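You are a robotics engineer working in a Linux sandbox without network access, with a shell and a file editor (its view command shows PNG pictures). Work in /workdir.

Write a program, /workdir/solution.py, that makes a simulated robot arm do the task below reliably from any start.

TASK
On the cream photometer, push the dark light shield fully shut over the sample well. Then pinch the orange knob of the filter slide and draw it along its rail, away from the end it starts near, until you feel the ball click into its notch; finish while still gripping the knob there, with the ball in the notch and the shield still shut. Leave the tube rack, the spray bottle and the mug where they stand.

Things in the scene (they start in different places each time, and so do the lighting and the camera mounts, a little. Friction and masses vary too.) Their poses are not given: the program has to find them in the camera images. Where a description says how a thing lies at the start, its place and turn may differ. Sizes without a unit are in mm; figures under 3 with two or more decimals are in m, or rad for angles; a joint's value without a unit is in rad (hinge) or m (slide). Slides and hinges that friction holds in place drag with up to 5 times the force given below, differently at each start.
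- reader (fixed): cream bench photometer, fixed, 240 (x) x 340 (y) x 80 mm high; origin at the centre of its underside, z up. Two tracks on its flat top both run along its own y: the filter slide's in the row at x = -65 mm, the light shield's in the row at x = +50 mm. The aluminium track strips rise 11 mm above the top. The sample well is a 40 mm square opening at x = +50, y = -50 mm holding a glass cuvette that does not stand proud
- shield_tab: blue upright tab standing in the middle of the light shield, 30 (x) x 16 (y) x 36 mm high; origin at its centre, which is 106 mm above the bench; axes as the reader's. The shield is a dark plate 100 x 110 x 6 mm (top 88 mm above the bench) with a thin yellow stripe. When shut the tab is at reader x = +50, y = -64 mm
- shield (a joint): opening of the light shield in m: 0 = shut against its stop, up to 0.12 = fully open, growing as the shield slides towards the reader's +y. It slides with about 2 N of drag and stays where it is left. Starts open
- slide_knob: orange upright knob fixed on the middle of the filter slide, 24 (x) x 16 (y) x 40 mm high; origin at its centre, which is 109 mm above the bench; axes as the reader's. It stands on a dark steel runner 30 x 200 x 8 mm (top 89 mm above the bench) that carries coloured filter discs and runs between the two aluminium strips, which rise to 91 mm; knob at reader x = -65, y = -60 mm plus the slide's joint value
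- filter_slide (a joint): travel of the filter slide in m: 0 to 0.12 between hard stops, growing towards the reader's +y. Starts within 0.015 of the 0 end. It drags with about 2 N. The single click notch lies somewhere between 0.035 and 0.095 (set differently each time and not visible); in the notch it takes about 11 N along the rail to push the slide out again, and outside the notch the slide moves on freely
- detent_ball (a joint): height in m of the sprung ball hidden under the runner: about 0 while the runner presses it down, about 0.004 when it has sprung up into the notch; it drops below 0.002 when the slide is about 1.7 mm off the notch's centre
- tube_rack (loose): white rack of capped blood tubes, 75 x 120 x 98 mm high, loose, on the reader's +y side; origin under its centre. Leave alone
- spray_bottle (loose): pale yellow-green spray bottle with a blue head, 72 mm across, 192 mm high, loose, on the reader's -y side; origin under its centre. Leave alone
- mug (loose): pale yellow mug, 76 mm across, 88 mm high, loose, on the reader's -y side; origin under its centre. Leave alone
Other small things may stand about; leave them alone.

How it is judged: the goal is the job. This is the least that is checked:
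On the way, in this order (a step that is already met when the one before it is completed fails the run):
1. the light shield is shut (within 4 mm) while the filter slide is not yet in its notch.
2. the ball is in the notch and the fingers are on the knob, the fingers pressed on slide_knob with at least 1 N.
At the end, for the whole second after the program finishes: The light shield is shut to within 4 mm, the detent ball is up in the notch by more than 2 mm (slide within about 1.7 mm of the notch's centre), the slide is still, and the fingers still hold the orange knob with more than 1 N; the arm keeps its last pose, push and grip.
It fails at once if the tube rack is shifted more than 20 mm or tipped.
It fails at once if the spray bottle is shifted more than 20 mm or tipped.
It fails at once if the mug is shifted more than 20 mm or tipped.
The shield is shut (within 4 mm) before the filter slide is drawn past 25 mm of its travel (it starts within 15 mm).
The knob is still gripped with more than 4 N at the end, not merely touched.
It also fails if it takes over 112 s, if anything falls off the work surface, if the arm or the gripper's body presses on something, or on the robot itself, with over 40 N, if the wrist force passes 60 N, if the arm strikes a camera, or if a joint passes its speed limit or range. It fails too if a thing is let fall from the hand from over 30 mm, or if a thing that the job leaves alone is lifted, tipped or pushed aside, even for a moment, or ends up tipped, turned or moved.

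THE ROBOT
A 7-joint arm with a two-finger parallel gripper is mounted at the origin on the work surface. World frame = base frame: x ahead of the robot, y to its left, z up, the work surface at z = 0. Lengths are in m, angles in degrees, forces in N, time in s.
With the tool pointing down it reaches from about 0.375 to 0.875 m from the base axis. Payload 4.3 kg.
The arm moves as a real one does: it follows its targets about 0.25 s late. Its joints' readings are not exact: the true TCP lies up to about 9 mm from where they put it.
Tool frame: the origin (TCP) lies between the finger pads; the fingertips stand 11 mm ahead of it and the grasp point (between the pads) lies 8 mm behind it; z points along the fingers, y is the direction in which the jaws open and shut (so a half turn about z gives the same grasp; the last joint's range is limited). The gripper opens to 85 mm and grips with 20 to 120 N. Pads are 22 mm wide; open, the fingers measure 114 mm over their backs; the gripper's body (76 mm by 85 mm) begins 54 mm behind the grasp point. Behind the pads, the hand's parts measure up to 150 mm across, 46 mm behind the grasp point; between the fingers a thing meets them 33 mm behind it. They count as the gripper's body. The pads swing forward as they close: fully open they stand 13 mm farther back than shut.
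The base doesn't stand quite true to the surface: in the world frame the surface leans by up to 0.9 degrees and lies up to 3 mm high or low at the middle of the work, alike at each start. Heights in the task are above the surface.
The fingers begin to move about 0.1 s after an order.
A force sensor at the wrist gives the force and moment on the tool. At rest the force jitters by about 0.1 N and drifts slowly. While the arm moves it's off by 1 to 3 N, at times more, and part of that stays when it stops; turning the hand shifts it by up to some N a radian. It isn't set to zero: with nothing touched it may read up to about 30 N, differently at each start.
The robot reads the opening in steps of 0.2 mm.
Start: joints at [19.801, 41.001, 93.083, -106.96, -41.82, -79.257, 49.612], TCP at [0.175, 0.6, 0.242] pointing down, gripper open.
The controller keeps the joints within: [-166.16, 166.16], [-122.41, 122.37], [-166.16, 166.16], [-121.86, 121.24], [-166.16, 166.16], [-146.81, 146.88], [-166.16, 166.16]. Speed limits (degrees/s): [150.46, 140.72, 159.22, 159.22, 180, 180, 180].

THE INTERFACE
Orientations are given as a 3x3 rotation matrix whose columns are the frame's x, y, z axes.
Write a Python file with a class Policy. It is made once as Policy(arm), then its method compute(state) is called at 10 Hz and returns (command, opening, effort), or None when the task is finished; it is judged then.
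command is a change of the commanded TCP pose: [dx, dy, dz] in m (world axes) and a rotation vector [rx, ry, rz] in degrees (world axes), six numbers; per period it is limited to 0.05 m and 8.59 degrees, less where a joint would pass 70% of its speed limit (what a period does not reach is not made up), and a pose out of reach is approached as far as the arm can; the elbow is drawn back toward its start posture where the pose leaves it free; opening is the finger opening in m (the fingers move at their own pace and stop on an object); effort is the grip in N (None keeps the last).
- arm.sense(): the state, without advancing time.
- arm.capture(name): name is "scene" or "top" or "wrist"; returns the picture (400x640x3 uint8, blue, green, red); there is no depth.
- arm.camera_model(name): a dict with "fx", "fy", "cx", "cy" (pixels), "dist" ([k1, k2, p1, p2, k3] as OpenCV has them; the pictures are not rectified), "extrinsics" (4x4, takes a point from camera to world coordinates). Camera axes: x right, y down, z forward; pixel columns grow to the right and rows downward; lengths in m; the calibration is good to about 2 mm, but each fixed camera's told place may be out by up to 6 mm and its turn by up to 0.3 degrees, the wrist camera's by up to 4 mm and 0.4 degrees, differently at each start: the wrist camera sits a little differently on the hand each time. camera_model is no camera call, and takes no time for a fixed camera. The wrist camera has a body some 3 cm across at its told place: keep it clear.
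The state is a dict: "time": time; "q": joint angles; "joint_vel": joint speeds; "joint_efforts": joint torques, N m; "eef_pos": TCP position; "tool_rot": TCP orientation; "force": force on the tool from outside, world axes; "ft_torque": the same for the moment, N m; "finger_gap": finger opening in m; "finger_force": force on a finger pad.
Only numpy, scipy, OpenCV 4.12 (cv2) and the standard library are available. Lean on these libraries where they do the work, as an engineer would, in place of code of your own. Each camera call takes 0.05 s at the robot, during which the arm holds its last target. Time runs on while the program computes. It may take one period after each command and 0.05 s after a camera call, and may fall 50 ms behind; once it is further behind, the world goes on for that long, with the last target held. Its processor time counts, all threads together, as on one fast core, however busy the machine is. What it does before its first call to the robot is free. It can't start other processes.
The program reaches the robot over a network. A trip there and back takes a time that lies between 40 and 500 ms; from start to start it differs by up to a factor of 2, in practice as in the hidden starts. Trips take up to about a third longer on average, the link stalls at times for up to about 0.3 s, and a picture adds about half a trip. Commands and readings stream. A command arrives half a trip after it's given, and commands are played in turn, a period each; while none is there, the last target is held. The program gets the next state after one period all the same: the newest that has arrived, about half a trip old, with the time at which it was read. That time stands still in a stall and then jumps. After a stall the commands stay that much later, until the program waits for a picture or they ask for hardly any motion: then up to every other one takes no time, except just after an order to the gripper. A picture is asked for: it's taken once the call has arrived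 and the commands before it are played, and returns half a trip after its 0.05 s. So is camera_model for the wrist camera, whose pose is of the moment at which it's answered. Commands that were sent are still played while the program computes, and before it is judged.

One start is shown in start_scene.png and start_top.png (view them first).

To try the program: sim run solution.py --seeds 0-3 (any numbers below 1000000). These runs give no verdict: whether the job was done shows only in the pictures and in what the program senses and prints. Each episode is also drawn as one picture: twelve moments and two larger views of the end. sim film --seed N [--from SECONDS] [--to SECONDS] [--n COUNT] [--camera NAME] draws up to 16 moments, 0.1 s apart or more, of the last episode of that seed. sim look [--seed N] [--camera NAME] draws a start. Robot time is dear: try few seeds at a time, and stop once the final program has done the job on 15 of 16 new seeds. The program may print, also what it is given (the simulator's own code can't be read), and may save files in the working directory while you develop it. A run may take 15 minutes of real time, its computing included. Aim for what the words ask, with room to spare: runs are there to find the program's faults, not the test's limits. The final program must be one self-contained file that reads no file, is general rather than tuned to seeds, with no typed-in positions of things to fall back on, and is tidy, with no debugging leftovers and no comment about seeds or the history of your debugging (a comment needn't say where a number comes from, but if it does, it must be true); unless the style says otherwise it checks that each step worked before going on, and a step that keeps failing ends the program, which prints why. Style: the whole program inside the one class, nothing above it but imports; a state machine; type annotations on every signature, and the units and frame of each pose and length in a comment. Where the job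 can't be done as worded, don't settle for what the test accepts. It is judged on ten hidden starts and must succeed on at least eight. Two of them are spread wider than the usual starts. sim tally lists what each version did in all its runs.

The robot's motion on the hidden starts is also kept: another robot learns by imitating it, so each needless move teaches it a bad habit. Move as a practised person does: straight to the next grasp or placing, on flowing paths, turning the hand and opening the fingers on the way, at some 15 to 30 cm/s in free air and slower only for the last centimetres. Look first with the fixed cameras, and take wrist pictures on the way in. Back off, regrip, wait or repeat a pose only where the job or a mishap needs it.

View /workdir/start_scene.png

View /workdir/start_top.png

```bash
cd /workdir; ls -la; sim --help; sim run --help; sim look --help; sim film --help; nproc; python3 -V
```

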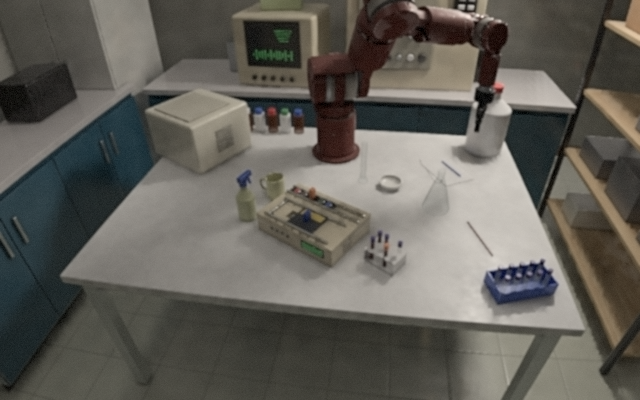

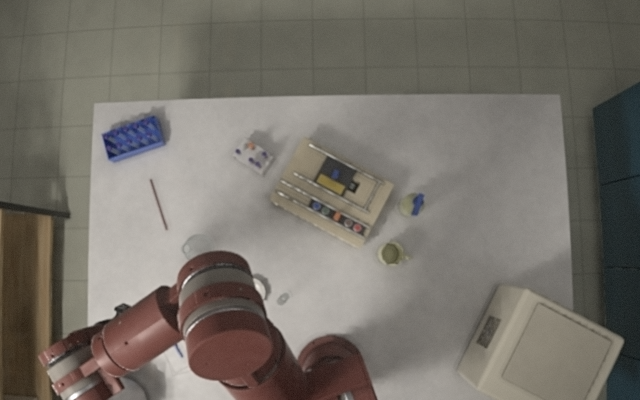

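```text
total 648
drwxr-xr-x  3 agent agent   4096 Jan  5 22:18 .
drwxr-xr-x 23 root  root    4096 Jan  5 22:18 ..
drwxr-xr-x  2 agent agent   4096 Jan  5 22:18 pics
-rw-r--r--  1 agent agent 339119 Jan  1  1970 start_scene.png
-rw-r--r--  1 agent agent 311287 Jan  1  1970 start_top.png
usage: sim [-h] {run,look,film,tally} ...

positional arguments:
  {run,look,film,tally}

options:
  -h, --help            show this help message and exit
usage: sim run [-h] [--seeds SEEDS] [--film] program

positional arguments:
  program

options:
  -h, --help     show this help message and exit
  --seeds SEEDS
  --film
usage: sim look [-h] [--seed SEED] [--camera CAMERA]

options:
  -h, --help       show this help message and exit
  --seed SEED
  --camera CAMERA
usage: sim film [-h] [--seed SEED] [--from START] [--to STOP] [--n N]
                [--camera CAMERA]

options:
  -h, --help       show this help message and exit
  --seed SEED
  --from START
  --to STOP
  --n N
  --camera CAMERA
4
Python 3.13.15
```

```bash
cd /workdir; for s in 0 1 2 3 4 5 6 7; do sim look --seed $s --camera top; done; sim look --seed 0 --camera wrist; sim look --seed 0; ls -la pics
```

```bash
cd /workdir; mkdir -p data; cat > probe.py <<'E'
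import numpy as np, cv2, pickle, time
class Policy:
    def __init__(s, arm): s.arm=arm
    def compute(s, st):
        np.set_printoptions(precision=4,suppress=True)
        d={}
        print(st)
        for n in ("top","scene","wrist"):
            d[n]=(s.arm.capture(n), s.arm.camera_model(n)); print(n,d[n][1], s.arm.sense()['time'])
        d['st']=st
        pickle.dump(d,open(f"data/probe_{int(d['top'][0].sum())}.pkl","wb"))
        return None
E
sim run probe.py --seeds 0; ls data pics
```

```text
picture: /workdir/pics/look_1.png
picture: /workdir/pics/look_2.png
picture: /workdir/pics/look_3.png
picture: /workdir/pics/look_4.png
picture: /workdir/pics/look_5.png
picture: /workdir/pics/look_6.png
picture: /workdir/pics/look_7.png
picture: /workdir/pics/look_8.png
picture: /workdir/pics/look_9.png
picture: /workdir/pics/look_10.png
total 3080
drwxr-xr-x 2 agent agent   4096 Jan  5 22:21 .
drwxr-xr-x 3 agent agent   4096 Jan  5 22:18 ..
-rw-r--r-- 1 agent agent 304512 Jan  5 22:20 look_1.png
-rw-r--r-- 1 agent agent 327476 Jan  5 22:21 look_10.png
-rw-r--r-- 1 agent agent 307184 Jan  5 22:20 look_2.png
-rw-r--r-- 1 agent agent 316741 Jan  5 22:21 look_3.png
-rw-r--r-- 1 agent agent 305940 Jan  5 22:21 look_4.png
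-rw-r--r-- 1 agent agent 308466 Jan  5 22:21 look_5.png
-rw-r--r-- 1 agent agent 317413 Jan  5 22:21 look_6.png
-rw-r--r-- 1 agent agent 311191 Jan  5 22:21 look_7.png
-rw-r--r-- 1 agent agent 308024 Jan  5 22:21 look_8.png
-rw-r--r-- 1 agent agent 320139 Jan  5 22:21 look_9.png
```

```text
seed 0: ran (2.53 s)
  peaks (forces smoothed over 0.04 s; joint_speed as a share of its limit): {'wrist_N': 0.03, 'joint_speed': 0.0}
  printed:
    {'time': 0.0, 'q': array([  19.8004,   41.0361,   93.0671, -106.9758,  -41.818 ,  -79.2585,
             49.6132]), 'joint_vel': array([-0.2161, -0.1001, -0.1828, -0.0047,  0.1123,  0.3339,  0.0382]), 'joint_efforts': array([  0.9776, -87.7356,  26.5727,  23.8531,  -1.6688,   0.0243,
             0.0059]), 'eef_pos': array([0.175 , 0.5998, 0.2419]), 'tool_rot': array([[ 0.28  ,  0.96  , -0.0005],
           [ 0.96  , -0.28  , -0.0006],
           [-0.0007, -0.0003, -1.    ]]), 'force': array([  3.6345,   6.8681, -11.4966]), 'ft_torque': array([ 0.1707, -0.2193, -0.0803]), 'finger_force': 0.0, 'finger_gap': 0.08543999999999999}
    top {'fx': 484.3699536868685, 'fy': 484.3699536868685, 'cx': 314.90464905263514, 'cy': 208.02565662112295, 'dist': array([-0.1172,  0.    ,  0.    ,  0.    ,  0.    ]), 'extrinsics': array([[-0.0074, -0.992 ,  0.1259,  0.3618],
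           [-1.    ,  0.0065, -0.0071,  0.0264],
           [ 0.0062, -0.1259, -0.992 ,  1.6392],
           [ 0.    ,  0.    ,  0.    ,  1.    ]])} 0.2417
    scene {'fx': 406.6410587276569, 'fy': 406.6410587276569, 'cx': 320.3322235962806, 'cy': 202.52277254241008, 'dist': array([-0.1038,  0.    ,  0.    ,  0.    ,  0.    ]), 'extrinsics': array([[-0.1579,  0.5987, -0.7853,  1.7221],
           [ 0.9875,  0.0963, -0.1252,  0.2205],
           [ 0.0007, -0.7952, -0.6063,  0.9984],
           [ 0.    ,  0.    ,  0.    ,  1.    ]])} 0.5833
    wrist {'fx': 318.7466062452707, 'fy': 318.7466062452707, 'cx': 322.08949892472083, 'cy': 200.46648874240682, 'dist': array([0.0091, 0.    , 0.    , 0.    , 0.    ]), 'extrinsics': array([[ 0.9601, -0.2694, -0.0753,  0.2013],
           [-0.2798, -0.9252, -0.2563,  0.6623],
           [-0.0006,  0.2672, -0.9636,  0.3737],
           [ 0.    ,  0.    ,  0.    ,  1.    ]])} 1.1417
1 run
data:
probe_91751016.pkl

pics:
look_1.png
look_10.png
look_2.png
look_3.png
look_4.png
look_5.png
look_6.png
look_7.png
look_8.png
look_9.png
```

```bash
cd /workdir; python3 -c "
import cv2,numpy as np
I=[cv2.imread(f'pics/look_{i}.png') for i in range(1,11)]
cv2.imwrite('m.png',np.vstack([np.hstack(I[i:i+3]) for i in (0,3,6)]))
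a=cv2.imread('start_top.png')[120:280,220:440]; b=cv2.imread('start_scene.png')[140:300,210:430]
cv2.imwrite('z.png',cv2.resize(np.hstack([a,b]),None,fx=4,fy=4,interpolation=cv2.INTER_CUBIC))
"
```

View /workdir/m.png

View /workdir/z.png

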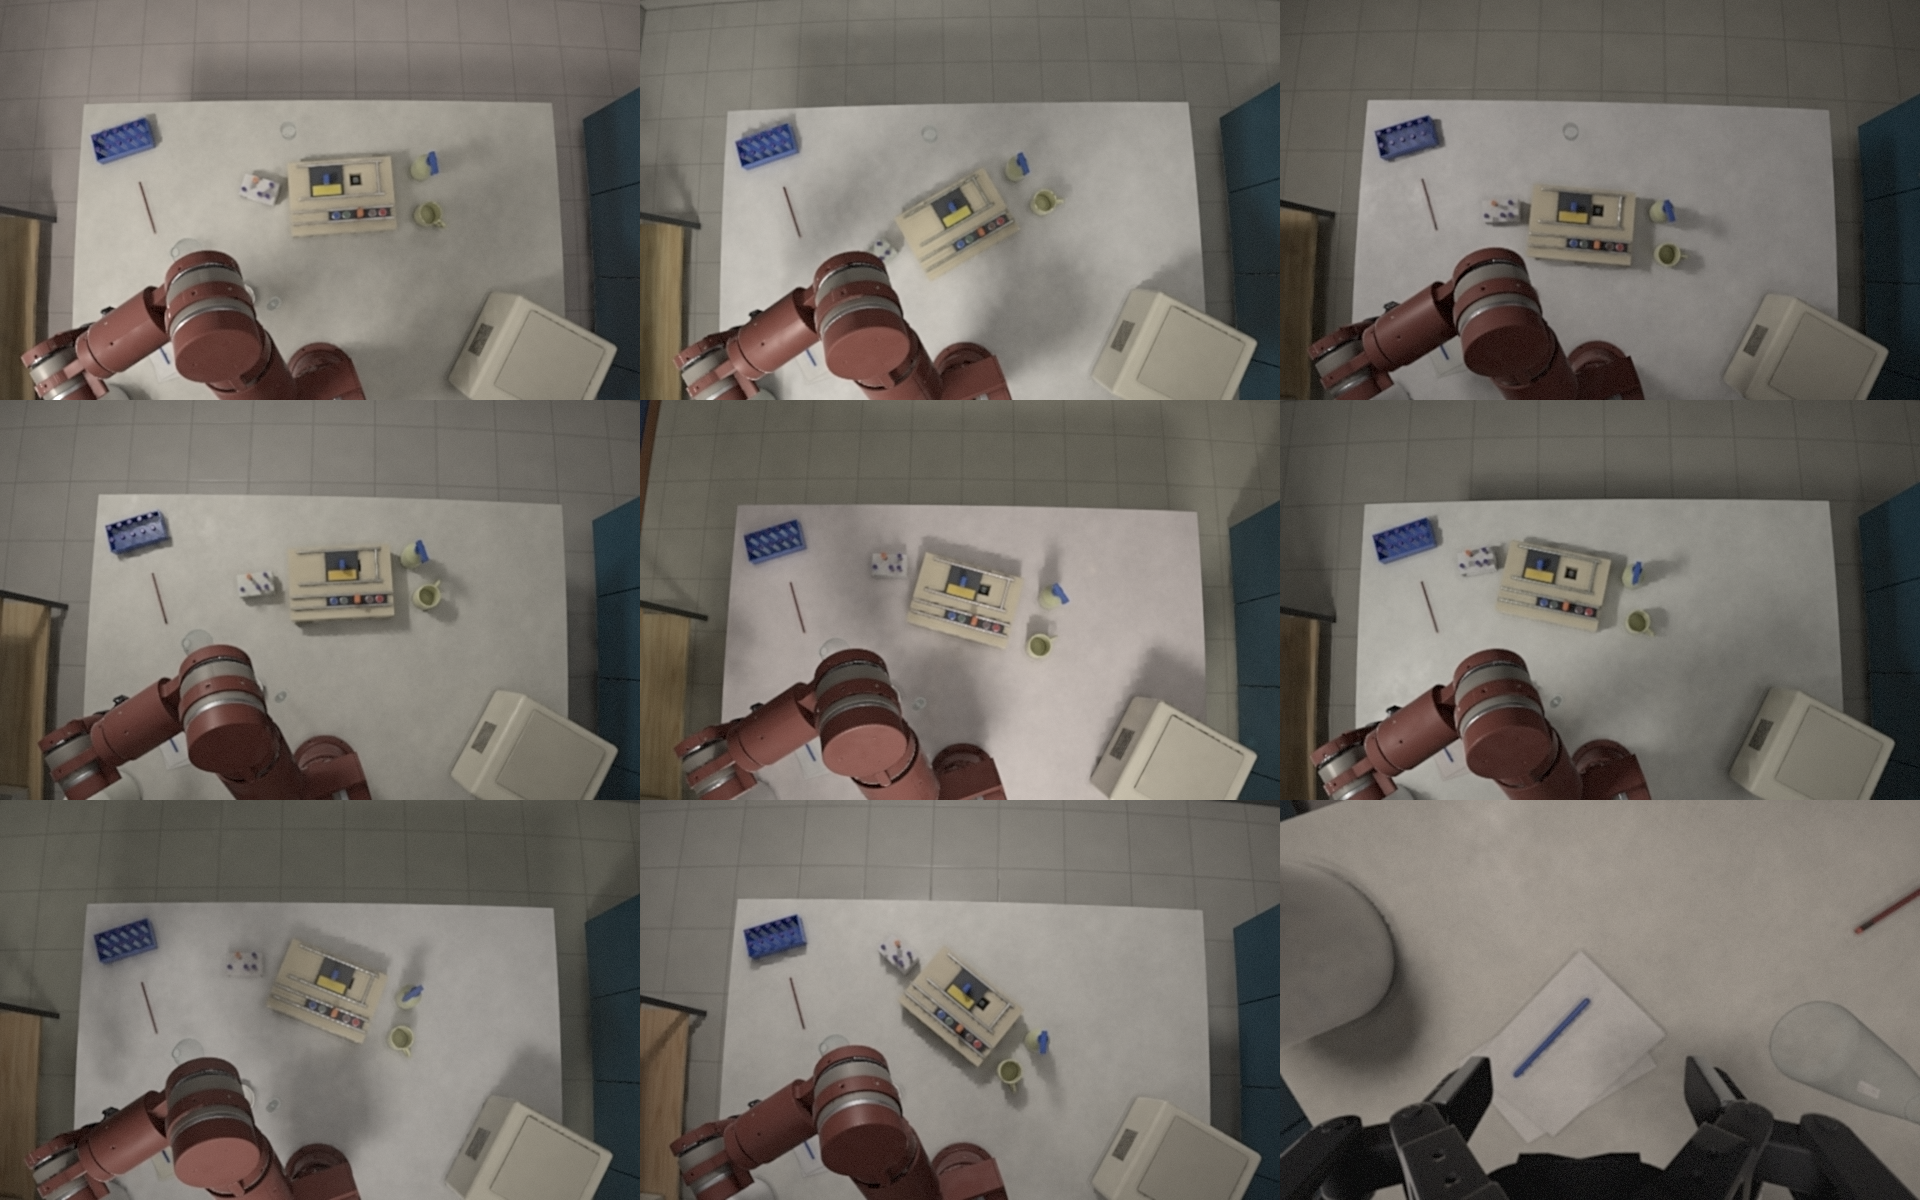

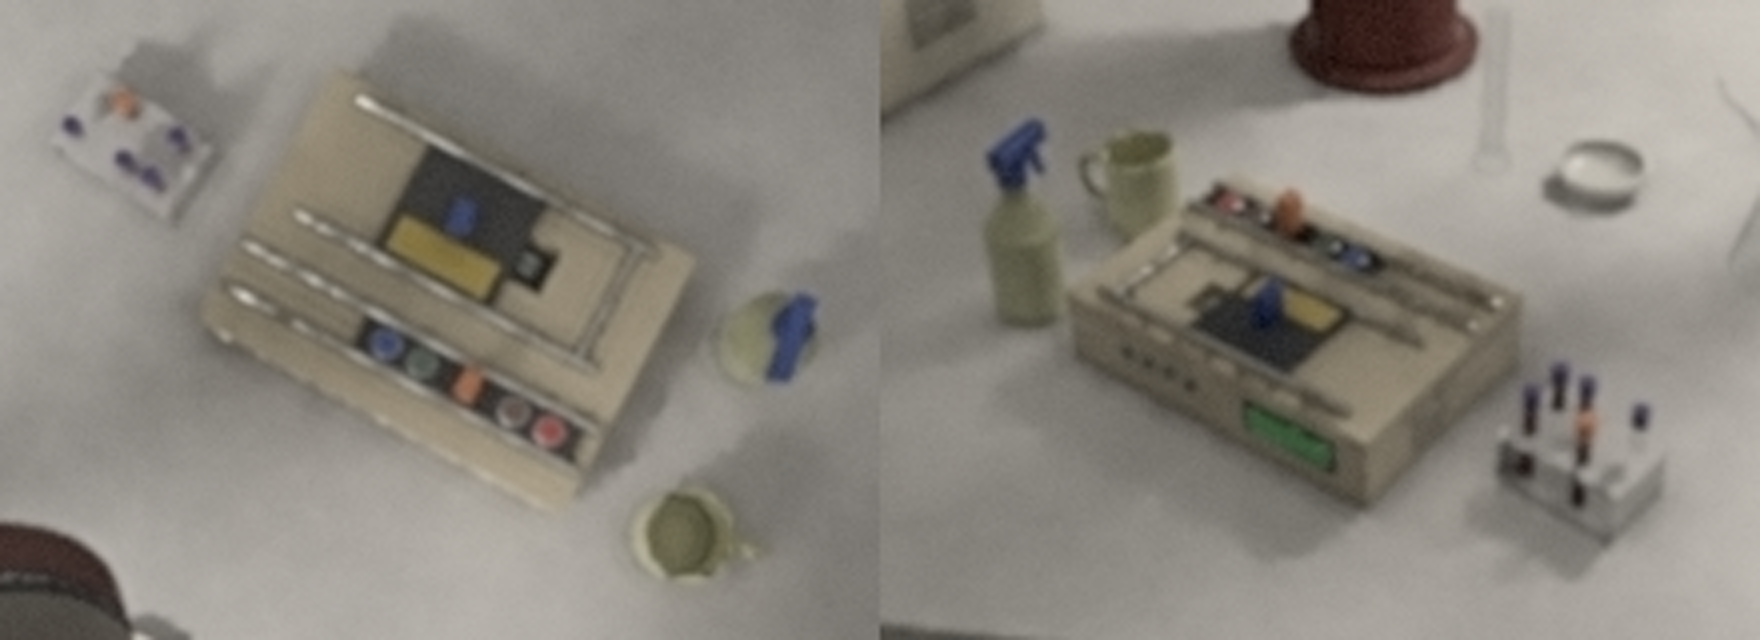

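```bash
cd /workdir; cat > t1.py <<'E'
import cv2,numpy as np,pickle,glob
d=pickle.load(open(glob.glob('data/probe_*')[0],'rb')); cam=d['top'][1]
def proj(P,cam):
    T=np.linalg.inv(cam['extrinsics']); p=P@T[:3,:3].T+T[:3,3]; u=p[...,:2]/p[...,2:]
    u=u*(1+cam['dist'][0]*(u**2).sum(-1,keepdims=True)); return u*[cam['fx'],cam['fy']]+[cam['cx'],cam['cy']]
X,Y=np.meshgrid(np.arange(.25,1.05,.003),np.arange(-.55,.55,.003))
m=proj(np.dstack([X,Y,X*0+.085]),cam).astype('f4')
rows=[]
for i in range(1,9):
    im=cv2.remap(cv2.imread(f'pics/look_{i}.png'),m,None,1).astype('f4')
    im=cv2.GaussianBlur(im,(0,0),.8)
    w=np.median(im.reshape(-1,3),0); print(w); n=im/w
    b,g,r=cv2.split(n); s=b+g+r
    f=lambda a:cv2.cvtColor(np.clip(a,0,255).astype('u1'),8)
    rows.append(np.vstack([np.clip(n*170,0,255).astype('u1'),f(60+(r+g-2*b)/s*500),f(128+(r-g)/s*800)]))
cv2.imwrite('m.png',np.hstack(rows))
# heights of glassware
sc=d['scene'][1]; cv2.imwrite('z.png',cv2.resize(d['scene'][0][60:300,200:560],None,fx=4,fy=4,interpolation=2))
E
python3 t1.py
```

View /workdir/m.png

View /workdir/z.png

```text
[128.69412 140.00752 145.90256]
[137.08797 144.46786 147.96703]
[123.23891 127.78502 131.90845]
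[133.66263 144.15471 148.12608]
[131.72255 138.6128  146.82494]
[123.41041 132.9713  135.07402]
[125.5544  132.25613 136.6245 ]
[141.02711 148.12663 152.78978]
```

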